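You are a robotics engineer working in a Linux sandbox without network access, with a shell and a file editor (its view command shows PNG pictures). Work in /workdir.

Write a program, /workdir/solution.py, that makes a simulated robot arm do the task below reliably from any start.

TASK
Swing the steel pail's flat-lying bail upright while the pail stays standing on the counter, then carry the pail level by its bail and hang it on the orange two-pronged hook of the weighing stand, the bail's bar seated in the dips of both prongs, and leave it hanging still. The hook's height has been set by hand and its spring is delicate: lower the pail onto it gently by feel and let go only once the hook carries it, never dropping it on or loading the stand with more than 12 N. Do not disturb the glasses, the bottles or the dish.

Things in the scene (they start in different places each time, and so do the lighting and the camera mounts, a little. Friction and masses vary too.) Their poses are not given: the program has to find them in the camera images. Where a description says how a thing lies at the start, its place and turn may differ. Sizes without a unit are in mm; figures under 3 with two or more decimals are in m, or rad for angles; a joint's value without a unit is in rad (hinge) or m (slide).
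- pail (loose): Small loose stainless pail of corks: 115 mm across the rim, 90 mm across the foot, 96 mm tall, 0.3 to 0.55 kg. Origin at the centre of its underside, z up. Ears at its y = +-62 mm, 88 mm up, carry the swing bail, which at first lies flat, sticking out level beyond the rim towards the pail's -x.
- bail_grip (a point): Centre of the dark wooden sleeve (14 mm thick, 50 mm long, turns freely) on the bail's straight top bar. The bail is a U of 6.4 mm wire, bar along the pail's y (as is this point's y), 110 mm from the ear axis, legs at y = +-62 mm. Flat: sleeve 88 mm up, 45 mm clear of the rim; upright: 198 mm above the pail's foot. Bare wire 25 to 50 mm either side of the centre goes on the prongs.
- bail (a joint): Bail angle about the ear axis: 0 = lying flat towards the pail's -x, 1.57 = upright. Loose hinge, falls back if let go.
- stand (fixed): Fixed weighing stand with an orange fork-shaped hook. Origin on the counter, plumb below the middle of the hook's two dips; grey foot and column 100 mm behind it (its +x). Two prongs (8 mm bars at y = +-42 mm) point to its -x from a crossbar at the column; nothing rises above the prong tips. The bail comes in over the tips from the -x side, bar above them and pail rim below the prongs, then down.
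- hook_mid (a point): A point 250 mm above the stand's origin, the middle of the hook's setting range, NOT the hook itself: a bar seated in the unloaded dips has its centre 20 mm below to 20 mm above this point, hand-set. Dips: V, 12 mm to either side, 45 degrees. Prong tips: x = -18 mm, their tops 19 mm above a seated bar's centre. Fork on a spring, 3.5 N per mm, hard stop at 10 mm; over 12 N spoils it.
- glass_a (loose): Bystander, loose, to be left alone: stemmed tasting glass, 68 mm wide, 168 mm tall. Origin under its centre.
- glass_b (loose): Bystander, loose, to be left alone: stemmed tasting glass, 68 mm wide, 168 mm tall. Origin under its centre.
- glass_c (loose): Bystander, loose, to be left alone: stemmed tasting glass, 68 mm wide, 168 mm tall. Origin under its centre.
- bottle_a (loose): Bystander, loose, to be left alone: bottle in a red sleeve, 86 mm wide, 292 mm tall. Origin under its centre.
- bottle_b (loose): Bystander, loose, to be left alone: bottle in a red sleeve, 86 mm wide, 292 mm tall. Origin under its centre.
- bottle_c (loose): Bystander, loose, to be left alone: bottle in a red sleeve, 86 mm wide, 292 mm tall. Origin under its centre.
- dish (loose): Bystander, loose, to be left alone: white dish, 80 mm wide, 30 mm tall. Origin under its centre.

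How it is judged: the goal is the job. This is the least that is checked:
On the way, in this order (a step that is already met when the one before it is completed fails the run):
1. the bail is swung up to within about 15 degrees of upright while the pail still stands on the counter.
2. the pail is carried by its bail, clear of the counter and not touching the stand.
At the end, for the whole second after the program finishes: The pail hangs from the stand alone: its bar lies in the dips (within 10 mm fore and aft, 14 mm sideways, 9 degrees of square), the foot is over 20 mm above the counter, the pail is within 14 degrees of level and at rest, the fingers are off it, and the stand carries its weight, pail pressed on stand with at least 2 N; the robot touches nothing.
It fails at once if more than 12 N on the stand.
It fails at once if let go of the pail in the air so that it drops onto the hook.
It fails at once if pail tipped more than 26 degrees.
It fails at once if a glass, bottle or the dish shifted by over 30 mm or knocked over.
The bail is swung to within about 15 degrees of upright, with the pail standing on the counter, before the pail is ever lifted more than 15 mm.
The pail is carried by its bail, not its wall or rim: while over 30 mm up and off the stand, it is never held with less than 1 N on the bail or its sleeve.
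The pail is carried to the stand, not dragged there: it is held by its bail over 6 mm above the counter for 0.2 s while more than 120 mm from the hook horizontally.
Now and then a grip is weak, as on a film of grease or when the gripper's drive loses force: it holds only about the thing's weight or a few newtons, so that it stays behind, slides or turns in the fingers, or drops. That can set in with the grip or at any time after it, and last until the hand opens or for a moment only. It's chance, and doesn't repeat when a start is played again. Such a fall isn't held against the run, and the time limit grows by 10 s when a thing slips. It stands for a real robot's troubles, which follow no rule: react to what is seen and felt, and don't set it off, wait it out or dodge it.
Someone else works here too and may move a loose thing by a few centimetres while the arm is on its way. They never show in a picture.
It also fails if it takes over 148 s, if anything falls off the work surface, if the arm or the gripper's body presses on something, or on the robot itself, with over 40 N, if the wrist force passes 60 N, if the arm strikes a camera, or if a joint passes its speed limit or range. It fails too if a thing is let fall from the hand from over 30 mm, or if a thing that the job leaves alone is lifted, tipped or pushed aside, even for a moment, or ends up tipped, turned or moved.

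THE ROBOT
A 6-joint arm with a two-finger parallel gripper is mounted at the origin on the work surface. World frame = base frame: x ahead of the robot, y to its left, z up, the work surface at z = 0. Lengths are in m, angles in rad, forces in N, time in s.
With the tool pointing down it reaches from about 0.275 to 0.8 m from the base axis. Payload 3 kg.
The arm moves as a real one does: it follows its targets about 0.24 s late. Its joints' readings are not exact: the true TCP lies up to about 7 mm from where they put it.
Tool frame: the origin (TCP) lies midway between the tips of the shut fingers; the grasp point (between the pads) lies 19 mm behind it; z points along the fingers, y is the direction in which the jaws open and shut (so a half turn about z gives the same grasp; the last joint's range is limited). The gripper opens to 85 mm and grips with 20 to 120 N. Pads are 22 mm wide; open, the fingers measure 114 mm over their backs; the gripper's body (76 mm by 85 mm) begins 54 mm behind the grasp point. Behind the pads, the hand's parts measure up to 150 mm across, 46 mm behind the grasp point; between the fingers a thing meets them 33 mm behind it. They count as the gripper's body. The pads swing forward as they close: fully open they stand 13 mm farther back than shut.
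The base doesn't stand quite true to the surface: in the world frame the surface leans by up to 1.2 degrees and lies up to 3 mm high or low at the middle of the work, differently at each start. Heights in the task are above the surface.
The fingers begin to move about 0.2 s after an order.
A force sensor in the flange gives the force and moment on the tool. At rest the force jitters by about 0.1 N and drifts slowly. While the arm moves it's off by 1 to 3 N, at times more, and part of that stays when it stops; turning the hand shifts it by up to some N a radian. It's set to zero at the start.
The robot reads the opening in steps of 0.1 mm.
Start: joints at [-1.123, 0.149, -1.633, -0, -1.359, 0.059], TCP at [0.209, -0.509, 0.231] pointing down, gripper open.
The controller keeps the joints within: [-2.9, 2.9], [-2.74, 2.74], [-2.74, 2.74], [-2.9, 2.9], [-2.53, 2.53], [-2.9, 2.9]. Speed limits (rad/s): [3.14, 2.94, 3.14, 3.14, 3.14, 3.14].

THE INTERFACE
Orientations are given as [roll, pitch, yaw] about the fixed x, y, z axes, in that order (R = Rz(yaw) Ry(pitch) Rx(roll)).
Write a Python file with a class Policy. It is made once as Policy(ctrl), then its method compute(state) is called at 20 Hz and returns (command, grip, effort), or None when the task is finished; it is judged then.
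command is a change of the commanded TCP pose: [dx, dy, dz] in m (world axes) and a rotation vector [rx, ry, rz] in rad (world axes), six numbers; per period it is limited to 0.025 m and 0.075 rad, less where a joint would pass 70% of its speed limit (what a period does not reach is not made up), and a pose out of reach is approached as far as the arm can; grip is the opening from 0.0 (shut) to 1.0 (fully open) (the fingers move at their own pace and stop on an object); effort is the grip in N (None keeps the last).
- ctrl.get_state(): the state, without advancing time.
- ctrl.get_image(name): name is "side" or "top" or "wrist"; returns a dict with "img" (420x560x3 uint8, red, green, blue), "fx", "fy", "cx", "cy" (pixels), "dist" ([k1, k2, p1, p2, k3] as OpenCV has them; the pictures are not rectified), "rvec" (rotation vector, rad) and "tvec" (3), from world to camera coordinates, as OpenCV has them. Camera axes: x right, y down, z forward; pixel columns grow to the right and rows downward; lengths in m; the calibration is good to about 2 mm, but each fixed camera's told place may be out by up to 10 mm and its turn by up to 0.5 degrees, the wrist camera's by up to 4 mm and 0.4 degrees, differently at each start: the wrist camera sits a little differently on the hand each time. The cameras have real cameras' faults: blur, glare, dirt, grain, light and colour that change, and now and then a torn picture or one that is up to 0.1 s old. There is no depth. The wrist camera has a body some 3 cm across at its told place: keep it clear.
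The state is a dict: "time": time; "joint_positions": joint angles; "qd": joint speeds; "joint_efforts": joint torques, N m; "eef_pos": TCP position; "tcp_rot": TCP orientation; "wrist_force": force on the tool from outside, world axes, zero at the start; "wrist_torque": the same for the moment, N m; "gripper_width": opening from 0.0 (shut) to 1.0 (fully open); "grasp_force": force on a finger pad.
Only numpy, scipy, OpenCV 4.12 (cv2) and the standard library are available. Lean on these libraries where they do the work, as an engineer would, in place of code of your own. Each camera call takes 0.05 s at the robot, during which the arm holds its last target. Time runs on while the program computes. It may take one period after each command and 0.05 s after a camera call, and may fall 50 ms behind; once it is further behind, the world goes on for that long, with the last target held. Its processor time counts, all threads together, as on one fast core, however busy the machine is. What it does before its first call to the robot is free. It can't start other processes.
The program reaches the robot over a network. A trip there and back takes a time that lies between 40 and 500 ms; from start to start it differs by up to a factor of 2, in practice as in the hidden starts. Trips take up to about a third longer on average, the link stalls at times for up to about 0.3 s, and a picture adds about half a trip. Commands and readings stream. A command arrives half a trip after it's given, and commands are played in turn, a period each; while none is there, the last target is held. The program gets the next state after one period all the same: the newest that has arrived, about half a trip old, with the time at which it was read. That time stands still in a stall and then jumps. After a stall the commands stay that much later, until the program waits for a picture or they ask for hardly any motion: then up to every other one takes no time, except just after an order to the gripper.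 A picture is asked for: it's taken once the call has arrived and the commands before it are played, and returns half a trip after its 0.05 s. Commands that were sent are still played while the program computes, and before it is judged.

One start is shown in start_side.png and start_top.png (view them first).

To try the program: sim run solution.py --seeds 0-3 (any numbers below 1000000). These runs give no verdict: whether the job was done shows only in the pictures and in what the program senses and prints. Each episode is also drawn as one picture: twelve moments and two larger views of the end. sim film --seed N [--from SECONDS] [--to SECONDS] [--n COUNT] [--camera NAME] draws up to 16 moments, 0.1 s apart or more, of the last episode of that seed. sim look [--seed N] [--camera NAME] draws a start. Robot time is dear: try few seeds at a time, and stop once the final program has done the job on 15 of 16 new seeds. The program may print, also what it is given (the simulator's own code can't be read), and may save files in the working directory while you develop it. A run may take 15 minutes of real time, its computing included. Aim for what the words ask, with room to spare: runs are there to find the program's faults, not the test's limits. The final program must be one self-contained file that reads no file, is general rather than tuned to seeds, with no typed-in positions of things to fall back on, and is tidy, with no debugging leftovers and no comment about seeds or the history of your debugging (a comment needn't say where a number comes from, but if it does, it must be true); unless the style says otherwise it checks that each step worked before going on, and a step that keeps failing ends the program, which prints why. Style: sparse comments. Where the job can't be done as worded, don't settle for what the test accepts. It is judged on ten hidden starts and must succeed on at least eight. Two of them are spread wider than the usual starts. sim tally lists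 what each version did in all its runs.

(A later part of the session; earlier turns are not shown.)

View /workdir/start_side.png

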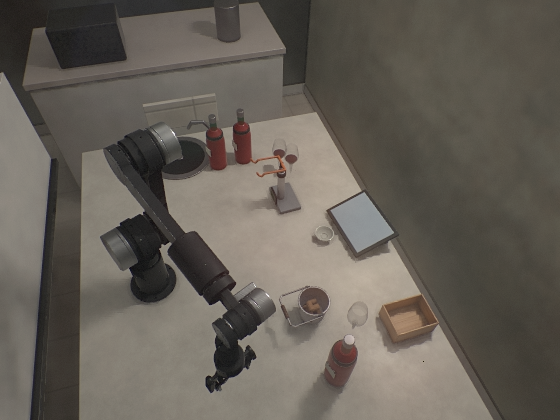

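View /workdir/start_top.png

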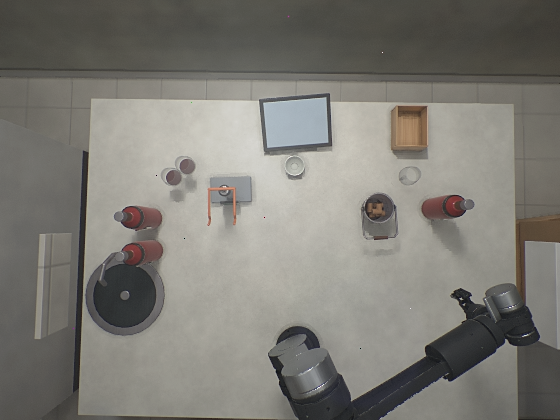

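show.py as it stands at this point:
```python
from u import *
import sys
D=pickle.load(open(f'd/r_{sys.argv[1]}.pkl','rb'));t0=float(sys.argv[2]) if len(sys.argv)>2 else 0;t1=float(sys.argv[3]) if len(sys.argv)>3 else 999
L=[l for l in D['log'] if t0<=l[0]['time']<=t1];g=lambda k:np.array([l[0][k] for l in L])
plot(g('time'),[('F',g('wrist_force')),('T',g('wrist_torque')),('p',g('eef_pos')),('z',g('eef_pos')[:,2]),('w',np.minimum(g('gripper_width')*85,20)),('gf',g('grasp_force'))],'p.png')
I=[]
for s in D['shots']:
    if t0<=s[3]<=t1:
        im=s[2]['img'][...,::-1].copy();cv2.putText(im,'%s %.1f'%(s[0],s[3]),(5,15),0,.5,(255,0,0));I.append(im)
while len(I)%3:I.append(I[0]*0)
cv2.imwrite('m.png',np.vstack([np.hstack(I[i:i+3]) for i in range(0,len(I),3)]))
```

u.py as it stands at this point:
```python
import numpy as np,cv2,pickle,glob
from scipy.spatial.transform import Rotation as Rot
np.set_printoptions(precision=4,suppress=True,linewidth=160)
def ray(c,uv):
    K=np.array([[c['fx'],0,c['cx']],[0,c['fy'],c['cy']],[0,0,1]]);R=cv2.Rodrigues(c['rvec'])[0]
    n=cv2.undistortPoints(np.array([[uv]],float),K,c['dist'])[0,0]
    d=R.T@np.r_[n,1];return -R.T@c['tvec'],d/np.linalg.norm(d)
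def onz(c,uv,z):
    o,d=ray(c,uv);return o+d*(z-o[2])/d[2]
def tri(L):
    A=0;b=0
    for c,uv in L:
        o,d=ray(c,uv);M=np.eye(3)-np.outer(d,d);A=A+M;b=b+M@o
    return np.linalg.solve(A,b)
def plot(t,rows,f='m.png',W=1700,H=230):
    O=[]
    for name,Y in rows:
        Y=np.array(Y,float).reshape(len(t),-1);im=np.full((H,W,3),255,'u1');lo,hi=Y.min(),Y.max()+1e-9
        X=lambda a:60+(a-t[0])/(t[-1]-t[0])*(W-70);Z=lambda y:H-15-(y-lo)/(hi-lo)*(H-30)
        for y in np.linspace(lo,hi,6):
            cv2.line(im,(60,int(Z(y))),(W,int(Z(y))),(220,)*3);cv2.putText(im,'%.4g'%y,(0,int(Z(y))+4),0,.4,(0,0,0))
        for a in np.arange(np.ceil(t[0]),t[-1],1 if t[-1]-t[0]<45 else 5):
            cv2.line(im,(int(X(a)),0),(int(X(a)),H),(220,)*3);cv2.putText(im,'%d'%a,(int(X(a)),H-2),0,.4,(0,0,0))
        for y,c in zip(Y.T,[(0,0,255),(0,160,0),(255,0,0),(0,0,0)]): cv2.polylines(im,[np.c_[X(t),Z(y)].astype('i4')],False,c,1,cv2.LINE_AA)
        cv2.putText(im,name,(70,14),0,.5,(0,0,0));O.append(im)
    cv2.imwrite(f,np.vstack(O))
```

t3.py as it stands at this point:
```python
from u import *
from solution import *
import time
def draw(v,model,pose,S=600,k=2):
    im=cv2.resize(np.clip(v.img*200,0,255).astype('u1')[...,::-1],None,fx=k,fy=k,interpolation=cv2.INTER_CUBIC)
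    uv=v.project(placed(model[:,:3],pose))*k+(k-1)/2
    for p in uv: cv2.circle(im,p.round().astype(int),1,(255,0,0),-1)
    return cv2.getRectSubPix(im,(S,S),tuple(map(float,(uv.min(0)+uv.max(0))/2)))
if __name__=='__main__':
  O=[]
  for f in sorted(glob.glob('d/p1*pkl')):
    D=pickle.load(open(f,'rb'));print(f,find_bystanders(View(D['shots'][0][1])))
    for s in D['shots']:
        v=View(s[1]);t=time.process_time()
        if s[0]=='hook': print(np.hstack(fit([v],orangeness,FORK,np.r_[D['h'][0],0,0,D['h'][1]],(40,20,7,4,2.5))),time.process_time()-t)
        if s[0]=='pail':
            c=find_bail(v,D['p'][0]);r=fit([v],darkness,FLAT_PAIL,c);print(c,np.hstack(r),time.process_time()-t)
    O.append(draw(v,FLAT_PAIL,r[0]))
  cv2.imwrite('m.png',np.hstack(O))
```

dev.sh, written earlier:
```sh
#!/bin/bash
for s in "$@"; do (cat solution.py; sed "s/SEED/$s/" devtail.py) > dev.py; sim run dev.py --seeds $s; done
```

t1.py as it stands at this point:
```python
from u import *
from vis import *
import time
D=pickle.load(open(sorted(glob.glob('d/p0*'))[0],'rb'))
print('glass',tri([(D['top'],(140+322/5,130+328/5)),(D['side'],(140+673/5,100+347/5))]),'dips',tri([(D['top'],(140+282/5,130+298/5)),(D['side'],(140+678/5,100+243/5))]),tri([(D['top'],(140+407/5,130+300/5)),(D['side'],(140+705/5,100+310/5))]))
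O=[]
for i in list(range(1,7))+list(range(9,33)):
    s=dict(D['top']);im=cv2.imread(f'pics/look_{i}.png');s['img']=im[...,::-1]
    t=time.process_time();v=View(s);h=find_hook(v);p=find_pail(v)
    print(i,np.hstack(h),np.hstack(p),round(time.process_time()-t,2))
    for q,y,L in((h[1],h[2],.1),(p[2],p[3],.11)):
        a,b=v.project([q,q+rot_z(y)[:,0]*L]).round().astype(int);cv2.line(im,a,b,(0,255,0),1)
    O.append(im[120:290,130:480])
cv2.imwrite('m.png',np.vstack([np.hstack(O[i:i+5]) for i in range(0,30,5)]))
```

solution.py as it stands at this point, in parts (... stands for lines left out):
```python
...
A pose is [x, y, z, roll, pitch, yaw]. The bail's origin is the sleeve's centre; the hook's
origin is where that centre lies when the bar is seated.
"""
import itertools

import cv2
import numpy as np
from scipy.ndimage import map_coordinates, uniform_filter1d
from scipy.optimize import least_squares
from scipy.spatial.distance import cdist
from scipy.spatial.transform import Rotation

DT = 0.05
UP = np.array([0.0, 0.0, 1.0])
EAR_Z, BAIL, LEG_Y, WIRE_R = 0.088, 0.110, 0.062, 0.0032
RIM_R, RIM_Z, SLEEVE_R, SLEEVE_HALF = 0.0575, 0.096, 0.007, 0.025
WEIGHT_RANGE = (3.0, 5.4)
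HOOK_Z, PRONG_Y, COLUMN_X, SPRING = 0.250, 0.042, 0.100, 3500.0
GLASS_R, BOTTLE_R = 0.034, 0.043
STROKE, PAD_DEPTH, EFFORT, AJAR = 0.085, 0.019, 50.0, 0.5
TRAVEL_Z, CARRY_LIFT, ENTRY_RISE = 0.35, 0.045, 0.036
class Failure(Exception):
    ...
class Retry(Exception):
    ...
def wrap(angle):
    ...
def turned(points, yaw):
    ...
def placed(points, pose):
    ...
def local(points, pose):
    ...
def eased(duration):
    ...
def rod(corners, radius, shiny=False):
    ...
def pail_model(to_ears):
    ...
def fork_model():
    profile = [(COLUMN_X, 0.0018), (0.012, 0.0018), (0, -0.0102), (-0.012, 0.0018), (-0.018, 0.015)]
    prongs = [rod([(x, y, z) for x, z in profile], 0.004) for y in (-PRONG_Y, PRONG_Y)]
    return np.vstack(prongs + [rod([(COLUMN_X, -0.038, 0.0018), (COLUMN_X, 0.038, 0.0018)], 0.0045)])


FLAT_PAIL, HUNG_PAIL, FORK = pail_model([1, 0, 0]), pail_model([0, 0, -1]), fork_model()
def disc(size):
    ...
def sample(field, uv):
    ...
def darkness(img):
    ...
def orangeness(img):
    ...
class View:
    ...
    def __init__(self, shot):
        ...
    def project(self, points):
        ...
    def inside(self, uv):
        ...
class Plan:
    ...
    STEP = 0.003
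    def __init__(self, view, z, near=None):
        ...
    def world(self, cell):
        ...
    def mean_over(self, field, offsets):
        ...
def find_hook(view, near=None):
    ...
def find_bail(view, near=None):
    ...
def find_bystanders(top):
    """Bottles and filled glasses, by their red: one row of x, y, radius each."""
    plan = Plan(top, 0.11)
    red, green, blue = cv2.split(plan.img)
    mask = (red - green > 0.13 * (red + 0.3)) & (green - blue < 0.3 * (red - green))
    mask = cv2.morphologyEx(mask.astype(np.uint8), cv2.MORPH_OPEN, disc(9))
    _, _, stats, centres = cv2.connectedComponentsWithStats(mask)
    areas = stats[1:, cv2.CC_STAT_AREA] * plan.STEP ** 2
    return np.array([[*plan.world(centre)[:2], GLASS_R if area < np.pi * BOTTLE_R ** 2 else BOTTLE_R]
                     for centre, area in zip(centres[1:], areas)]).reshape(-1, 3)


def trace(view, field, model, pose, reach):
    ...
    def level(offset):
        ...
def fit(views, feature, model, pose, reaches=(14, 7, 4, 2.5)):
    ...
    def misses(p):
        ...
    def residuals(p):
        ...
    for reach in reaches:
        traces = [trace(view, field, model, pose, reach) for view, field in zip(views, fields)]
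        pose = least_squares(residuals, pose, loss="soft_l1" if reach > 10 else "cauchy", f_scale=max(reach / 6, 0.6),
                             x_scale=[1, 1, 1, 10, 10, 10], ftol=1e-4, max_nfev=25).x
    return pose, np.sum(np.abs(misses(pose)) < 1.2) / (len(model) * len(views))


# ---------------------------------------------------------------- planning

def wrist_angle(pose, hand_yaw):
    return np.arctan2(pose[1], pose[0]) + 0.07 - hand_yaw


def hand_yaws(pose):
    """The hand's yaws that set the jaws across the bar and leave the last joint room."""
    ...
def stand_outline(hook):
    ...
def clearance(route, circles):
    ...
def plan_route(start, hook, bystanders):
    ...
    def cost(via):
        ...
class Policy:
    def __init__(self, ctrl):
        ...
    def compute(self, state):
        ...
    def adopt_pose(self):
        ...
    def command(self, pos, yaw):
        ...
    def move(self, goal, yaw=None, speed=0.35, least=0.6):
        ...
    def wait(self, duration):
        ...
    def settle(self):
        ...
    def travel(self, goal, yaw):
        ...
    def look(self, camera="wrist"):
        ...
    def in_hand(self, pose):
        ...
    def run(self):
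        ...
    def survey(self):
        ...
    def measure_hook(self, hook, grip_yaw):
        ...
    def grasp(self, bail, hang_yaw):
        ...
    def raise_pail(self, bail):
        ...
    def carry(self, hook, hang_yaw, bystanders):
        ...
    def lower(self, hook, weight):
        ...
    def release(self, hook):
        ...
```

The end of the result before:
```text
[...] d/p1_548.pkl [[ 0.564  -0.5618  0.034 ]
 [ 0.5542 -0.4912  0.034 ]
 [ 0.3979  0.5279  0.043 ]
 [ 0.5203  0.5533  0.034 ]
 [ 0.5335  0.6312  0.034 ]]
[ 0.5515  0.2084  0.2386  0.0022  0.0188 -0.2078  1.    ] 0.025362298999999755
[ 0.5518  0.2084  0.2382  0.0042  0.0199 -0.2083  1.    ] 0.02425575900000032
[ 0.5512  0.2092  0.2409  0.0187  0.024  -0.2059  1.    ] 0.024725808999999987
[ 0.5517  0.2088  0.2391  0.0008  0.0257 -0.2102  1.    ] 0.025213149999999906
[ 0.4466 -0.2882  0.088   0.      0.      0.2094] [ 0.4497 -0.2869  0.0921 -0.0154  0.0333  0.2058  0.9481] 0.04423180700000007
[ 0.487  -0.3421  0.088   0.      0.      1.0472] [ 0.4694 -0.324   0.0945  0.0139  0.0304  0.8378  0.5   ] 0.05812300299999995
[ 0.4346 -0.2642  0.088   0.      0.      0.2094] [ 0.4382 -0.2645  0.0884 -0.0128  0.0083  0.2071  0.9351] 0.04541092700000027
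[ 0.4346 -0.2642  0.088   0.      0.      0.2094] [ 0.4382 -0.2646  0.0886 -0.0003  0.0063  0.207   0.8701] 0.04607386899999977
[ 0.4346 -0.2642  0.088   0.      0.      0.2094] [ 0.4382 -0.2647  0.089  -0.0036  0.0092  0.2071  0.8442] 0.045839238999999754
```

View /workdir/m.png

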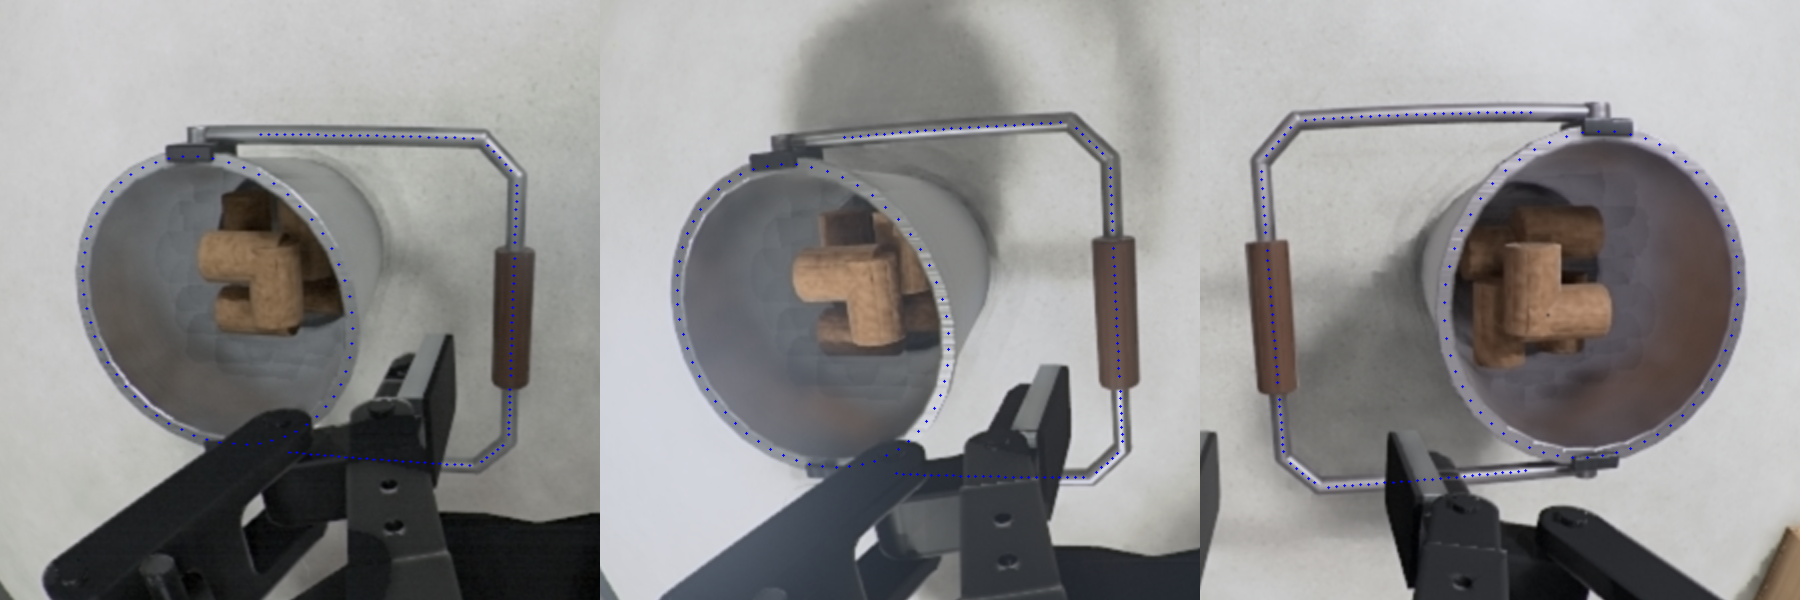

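```bash
cd /workdir; ./dev.sh 2; python3 show.py 2 18
```

View /workdir/m.png

View /workdir/p.png

```text
seed 2: ran (68.84 s, 0.76 s of it while the program computed)
  peaks (forces smoothed over 0.04 s; joint_speed as a share of its limit): {'wrist_N': 7.26, 'joint_speed': 0.34}; upsets: ['pail was moved 19 mm at 16.4 s']
  printed:
    hook [ 0.5084 -0.1683  0.2555  0.0059  0.035  -0.2736] 1.0
    hook [ 0.5086 -0.1684  0.2557 -0.0019  0.0347 -0.2782] 1.0
    hook [ 0.5087 -0.1684  0.2554  0.0049  0.0409 -0.2753] 1.0
    bail [ 0.4178  0.2965  0.0955  0.0113  0.0315 -0.1799] 0.961038961038961
    bail [ 0.4285  0.289   0.0837 -0.0185 -0.0923 -0.1876] 0.5584415584415584
    bail [ 0.4339  0.2879  0.0942  0.0044  0.0139 -0.1773] 0.7857142857142857
    bail [ 0.4339  0.2881  0.0916  0.0114 -0.0038 -0.1783] 0.6428571428571429
    held [ 0.434   0.2881  0.0913 -0.012  -0.0113 -0.1786] 0.5584415584415584 [-2.46728729e-04  4.52666115e-05  1.61141203e-02]
    weight [ 0.8453894  -0.64785929  5.05656395]
    [[ 0.54874485 -0.58326804  0.034     ]
     [ 0.54115457 -0.50900631  0.034     ]
     [ 0.44627948  0.525131    0.034     ]
     [ 0.53588824  0.57839118  0.034     ]
     [ 0.450184    0.59536     0.034     ]
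     [ 0.55058163  0.63970408  0.034     ]] [0.54090072 0.26854766 0.23239867] [0.45781997 0.11361305 0.23239867] [ 0.3933454  -0.13577836  0.23239867]
    lower 0.011 [ 3.46 -0.83  4.23]
    lower 0.0113 [ 6.61 -1.62  5.22]
seed 2 drawn, picture: /workdir/pics/film_6_2.png
1 run
```

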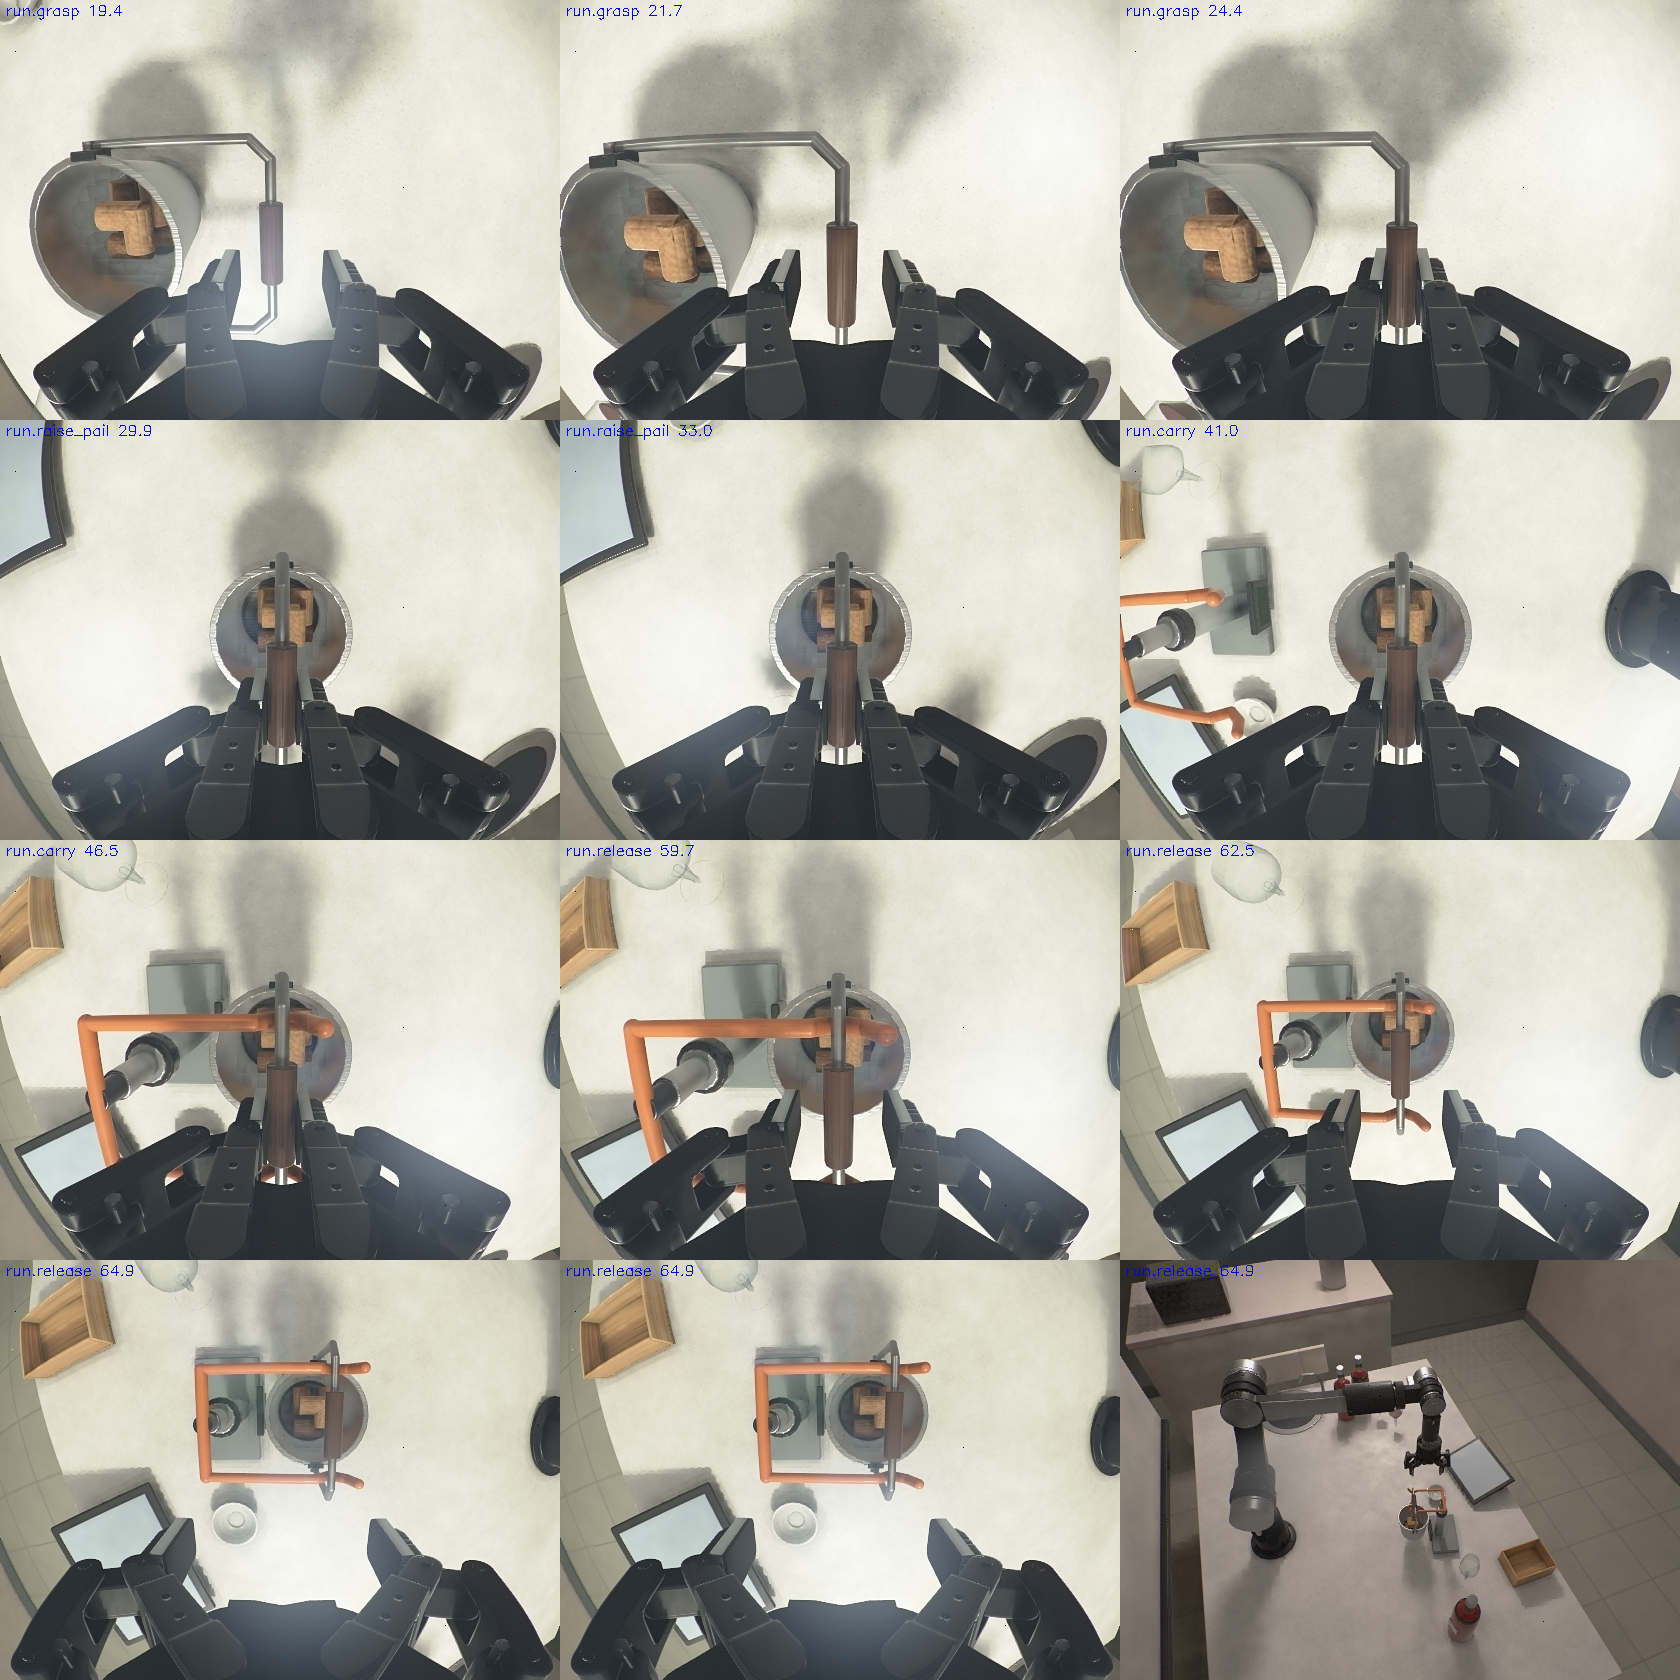

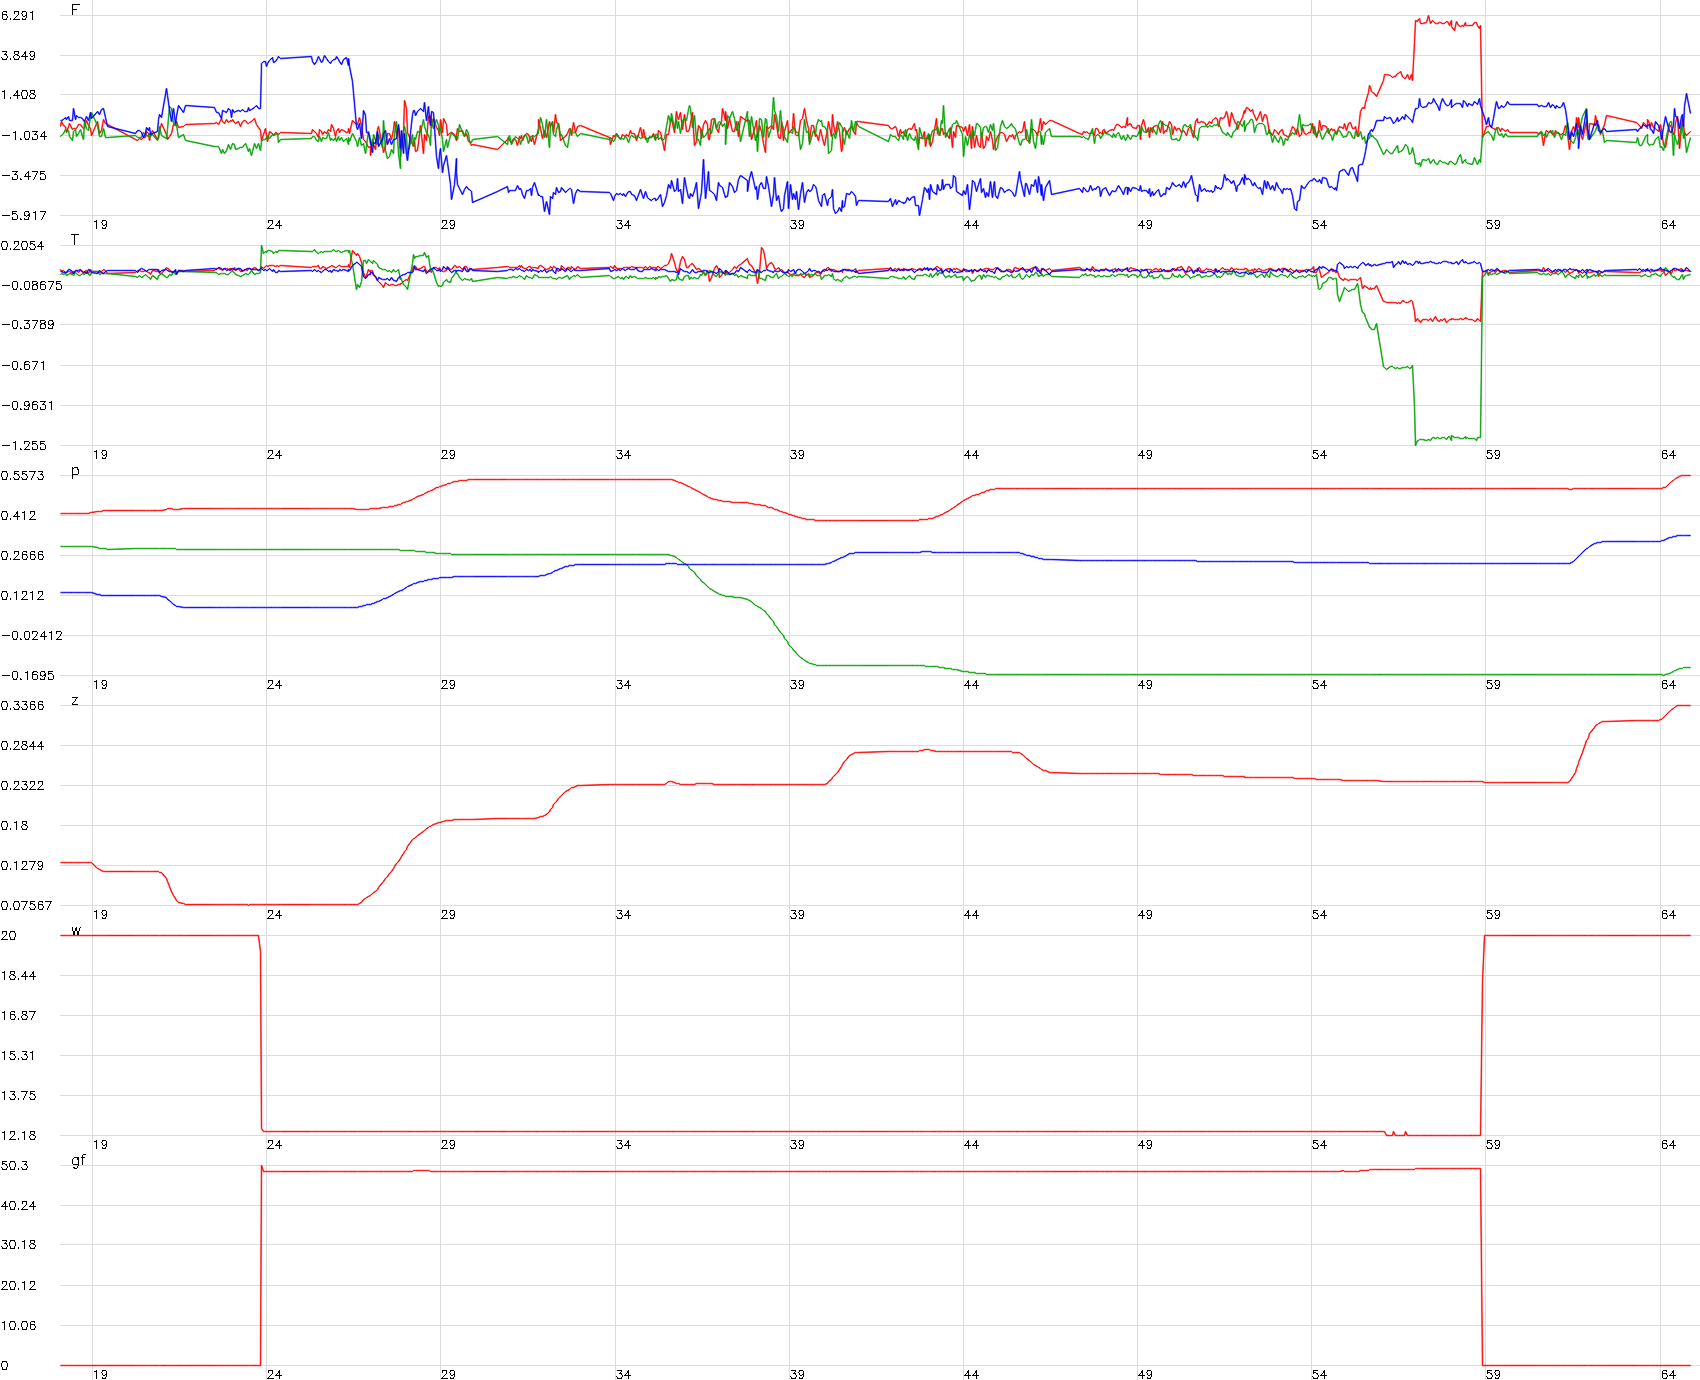

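```bash
cd /workdir; cat > low.py <<'E'
from u import *
from solution import turned
import sys
D=pickle.load(open(f'd/r_{sys.argv[1]}.pkl','rb'));t0=float(sys.argv[2]);t1=float(sys.argv[3])
L=[l for l in D['log'] if t0<=l[0]['time']<=t1];g=lambda k:np.array([l[0][k] for l in L]);y=L[0][2];y=y+np.pi/2 if y<0 else y-np.pi/2
P=turned(g('eef_pos')-L[0][1],-y)*1e3;C=turned(np.array([l[1] for l in L])-L[0][1],-y)*1e3
F=turned(g('wrist_force'),-y);T=turned(g('wrist_torque'),-y)
plot(g('time'),[('F',F-F[:10].mean(0)),('T',T-T[:10].mean(0)),('xy,cx',np.c_[P[:,:2],C[:,0]]),('z',np.c_[P[:,2],C[:,2]]),('q',(g('joint_positions')-g('joint_positions')[0])[:,[1,2,4]]*1e3),('gf',g('grasp_force'))],'p.png')
E
python3 low.py 2 47.5 61
cat > t4.py <<'E'
from t3 import *
D=pickle.load(open('d/r_2.pkl','rb'));h=np.array([ 0.5087,-0.1684,0.2554,0.0049,0.0409,-0.2753]);O=[]
for s in D['shots'][-7:-1]:
    v=View(s[2]);a=fit([v],orangeness,FORK,h);b0=np.r_[s[4]+[0,0,.018],0,0,h[5]] if 'carry' in s[0] else h*[1,1,1,0,0,1]
    b=fit([v],darkness,HUNG_PAIL,b0);print(s[0],np.hstack(a),np.hstack(b),local(b[0][:3],a[0]),b[0][:3]-s[4])
    O+=[draw(v,FORK,a[0],560),draw(v,HUNG_PAIL,b[0],560)]
cv2.imwrite('m.png',np.vstack([np.hstack(O[2:9:2][:3]),np.hstack(O[3:10:2][1:])]))
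E
python3 t4.py
```

View /workdir/p.png

View /workdir/m.png

```text
run.carry [ 0.5084 -0.169   0.256   0.0011  0.0512 -0.2789  0.7658] [ 0.3933 -0.1363  0.2897  0.0288 -0.006  -0.2771  0.7013] [-0.1212 -0.0001  0.0276] [-0.     -0.0005  0.0144]
run.carry [ 0.5091 -0.1682  0.2548  0.0102  0.0364 -0.2781  0.5856] [ 0.5099 -0.1651  0.2628 -0.0039 -0.0034 -0.2762  0.6169] [-0.0004  0.0032  0.0079] [0.0013 0.0035 0.0155]
run.release [ 0.5092 -0.1674  0.2497  0.0002 -0.0032 -0.2863  0.5405] [ 0.5099 -0.1681  0.2513  0.0127 -0.0017 -0.2766  0.7597] [ 0.0009 -0.0004  0.0015] [0.0013 0.0005 0.0153]
run.release [ 0.5087 -0.1684  0.2538  0.0015  0.0344 -0.2789  0.9099] [ 0.5098 -0.1673  0.251  -0.0003 -0.0009 -0.2758  0.9156] [ 0.0008  0.0014 -0.0028] [ 0.0011  0.0013 -0.065 ]
run.release [ 0.5088 -0.1682  0.254   0.0073  0.0346 -0.2757  0.982 ] [ 0.5087 -0.1682  0.2513  0.0072 -0.0039 -0.2751  0.8636] [-0.0001 -0.0001 -0.0027] [-0.0493 -0.0273 -0.0846]
run.release [ 0.5089 -0.1682  0.254   0.0088  0.035  -0.2759  0.982 ] [ 0.5086 -0.1685  0.2509  0.011  -0.0039 -0.2753  0.8636] [-0.0001 -0.0004 -0.0031] [-0.0494 -0.0275 -0.085 ]
```

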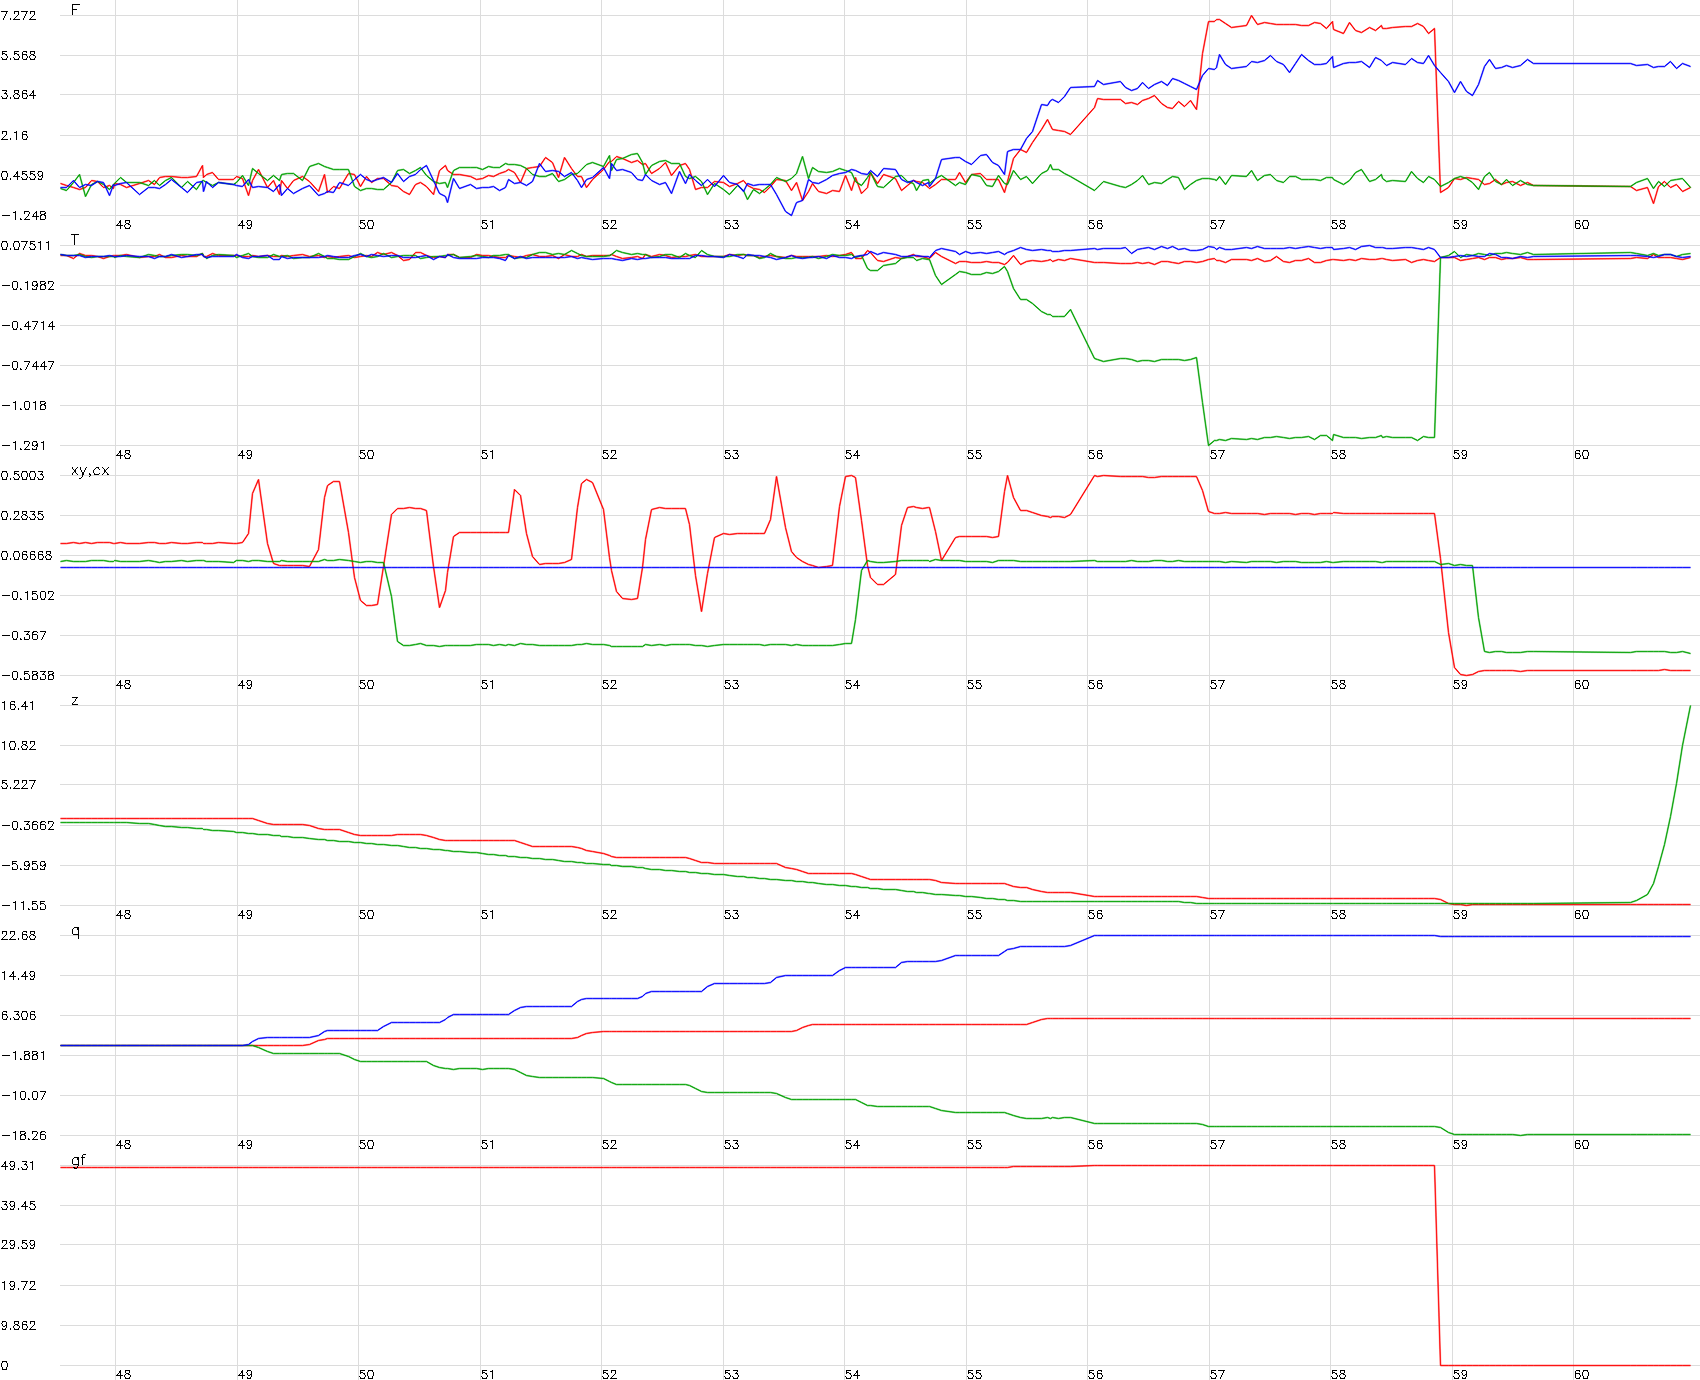

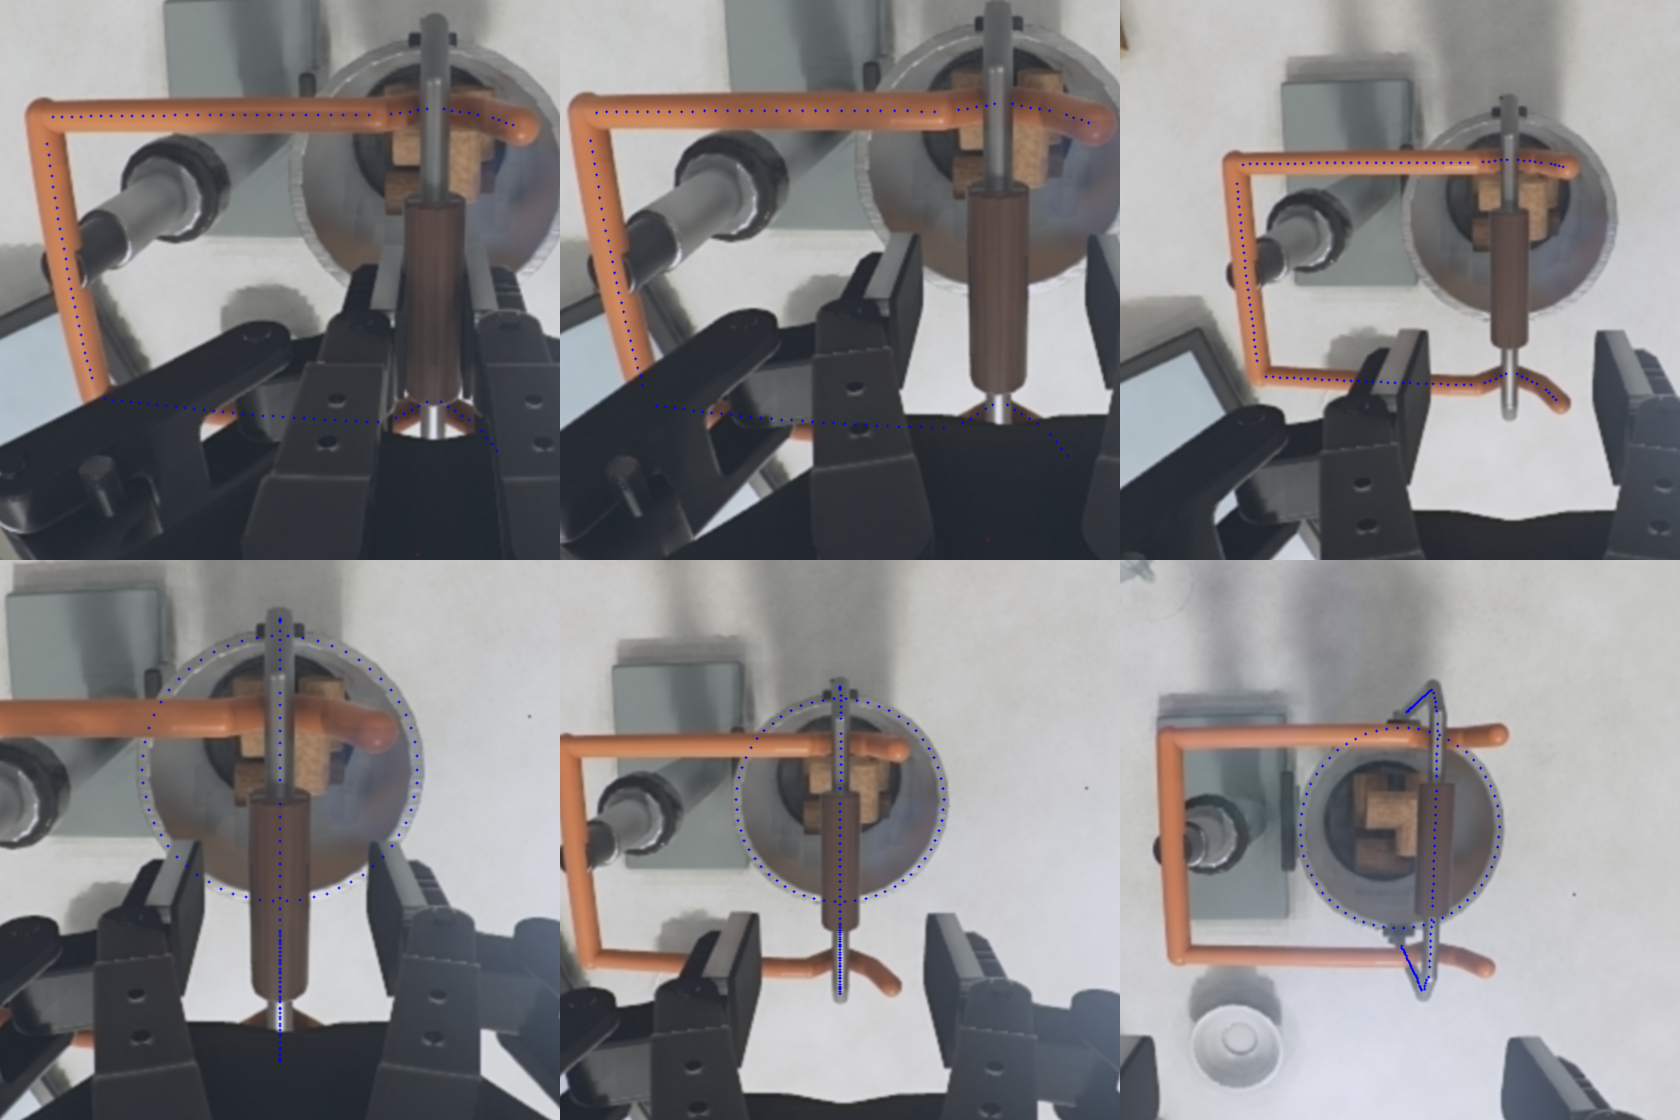

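```bash
cd /workdir; python3 - <<'E'
s=open('solution.py').read()
s=s.replace("[(COLUMN_X, 0.0018), (0.012, 0.0018), (0, -0.0102), (-0.012, 0.0018), (-0.018, 0.015)]","[(COLUMN_X, 0.0018), (0.012, 0.004), (0, -0.008), (-0.012, 0.004), (-0.018, 0.017)]")
s=s.replace('''    mask = (red - green > 0.13 * (red + 0.3)) & (green - blue < 0.3 * (red - green))
    mask = cv2.morphologyEx(mask.astype(np.uint8), cv2.MORPH_OPEN, disc(9))
''','''    flush = cv2.GaussianBlur((red - green - np.maximum(green - blue, 0)) / (red + 0.2), (0, 0), 1.5)
    flush -= cv2.morphologyEx(cv2.blur(flush, (9, 9)), cv2.MORPH_OPEN, np.ones((65, 65)))
    mask = cv2.morphologyEx((flush > 0.075).astype(np.uint8), cv2.MORPH_OPEN, disc(11))
''')
s=s.replace('''# ---------------------------------------------------------------- planning
''','''def measure_sleeve(view, centre, along):
    """Centre of the sleeve in the hand, from where its two ends show, or None."""
    spots = np.linspace(-0.045, 0.045, 361)
    across = np.cross(along, UP)
    crest = centre + SLEEVE_R * UP
    uv = np.array([view.project(crest + spots[:, None] * along + off * across)
                   for off in np.linspace(-0.002, 0.002, 9)])
    red, green, blue = cv2.split(np.log(view.img + 0.1))
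    brown = sample(red - (green + blue) / 2, uv).mean(0)
    rise = gaussian_filter1d(brown, 3, order=1)
    length = spots[None, :] - spots[:, None]
    match = np.sqrt(np.outer(np.maximum(rise, 0), np.maximum(-rise, 0))) * (np.abs(length - 0.048) < 0.007)
    i, j = np.unravel_index(match.argmax(), match.shape)
    if match[i, j] < 0.004:
        return None
    middle = crest + (spots[i] + spots[j]) / 2 * along
    return view.eye + (middle - view.eye) * 2 * SLEEVE_HALF / length[i, j] - SLEEVE_R * UP


# ---------------------------------------------------------------- planning
''').replace("import map_coordinates,","import gaussian_filter1d, map_coordinates,")
open('solution.py','w').write(s)
E
cat > t5.py <<'E'
from t3 import *
D=pickle.load(open('d/r_2.pkl','rb'))
for s in D['shots']:
    if 21<s[3]<60:
        v=View(s[2]);c=s[4]+[0,0,.019];print(s[0],s[3],turned(measure_sleeve(v,c,turned([1,0,0],s[5]))-s[4],-s[5]),end=' ')
        b,q=fit([v],darkness,HUNG_PAIL,np.r_[c,0,0,s[5]+np.pi/2]);print(turned(b[:3]-s[4],-s[5]),b[3:],q)
D=pickle.load(open(sorted(glob.glob('d/p0*'))[0],'rb'));O=[]
for i in list(range(1,7))+list(range(9,33)):
    s=dict(D['top']);im=cv2.imread(f'pics/look_{i}.png');s['img']=im[...,::-1]
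    v=View(s);h=find_hook(v);p=find_bail(v);B=find_bystanders(v)
    if isinstance(p,list):p=p[0]
    for b in B: cv2.circle(im,v.project(np.array([[b[0],b[1],.11]]))[0].round().astype(int),int(b[2]*275),(0,255,0))
    c=placed([BAIL,0,0],p);R=[c]+plan_route(c,h,B)+[np.r_[h[:2],c[2]]]
    cv2.polylines(im,[v.project(np.array(R)).round().astype('i4')],False,(255,0,0));print(i,round(clearance(R,B),3),round(clearance(R[:-1],stand_outline(h)),3),end='; ')
    O.append(im[120:290,130:480])
cv2.imwrite('m.png',np.vstack([np.hstack(O[i:i+5]) for i in range(0,30,5)]))
E
python3 t5.py
```

View /workdir/m.png

```text
run.grasp 21.6583 [-0.0003 -0.      0.0166] [-0.0027  0.0001  0.0264] [-0.0239 -0.0919 -0.1781] 0.512987012987013
run.grasp 24.4083 [-0.0003 -0.      0.0166] [-0.0022 -0.0001  0.0319] [-0.0163 -0.0871 -0.174 ] 0.42857142857142855
run.raise_pail 29.9167 [ 0.0002 -0.      0.0172] [-0.0012  0.      0.0147] [ 0.0195  0.0016 -0.1811] 0.7272727272727273
run.raise_pail 33.0 [ 0.0004 -0.      0.0172] [-0.0004  0.0002  0.0145] [ 0.0202 -0.0067 -0.1762] 0.6753246753246753
run.carry 40.9833 [ 0.0004 -0.      0.0172] [0.0002 0.     0.0145] [ 0.0258 -0.0073 -0.2749] 0.7532467532467533
run.carry 46.5333 [ 0.0002 -0.      0.0172] [-0.0029  0.0003  0.0151] [ 0.0051 -0.0018 -0.2782] 0.6168831168831169
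run.release 59.6667 [ 0.0002 -0.      0.0172] [-0.001   0.0011  0.0155] [ 0.0108 -0.002  -0.276 ] 0.7662337662337663
1 -0.05 0.03; 2 0.082 0.038; 3 -0.068 0.035; 4 0.023 0.035; 5 0.079 0.039; 6 0.235 0.037; 9 0.142 0.038; 10 0.07 0.038; 11 0.108 0.036; 12 0.244 0.035; 13 0.187 0.035; 14 0.104 0.037; 15 -0.093 0.031; 16 0.157 0.039; 17 0.084 0.036; 18 0.233 0.036; 19 0.119 0.035; 20 0.219 0.038; 21 0.132 0.043; 22 0.148 0.037; 23 0.169 0.036; 24 0.152 0.035; 25 -0.065 0.041; 26 0.169 0.041; 27 0.288 0.02; 28 0.214 0.035; 29 0.073 0.037; 30 0.068 0.037; 31 0.215 0.043; 32 0.129 0.043;
```

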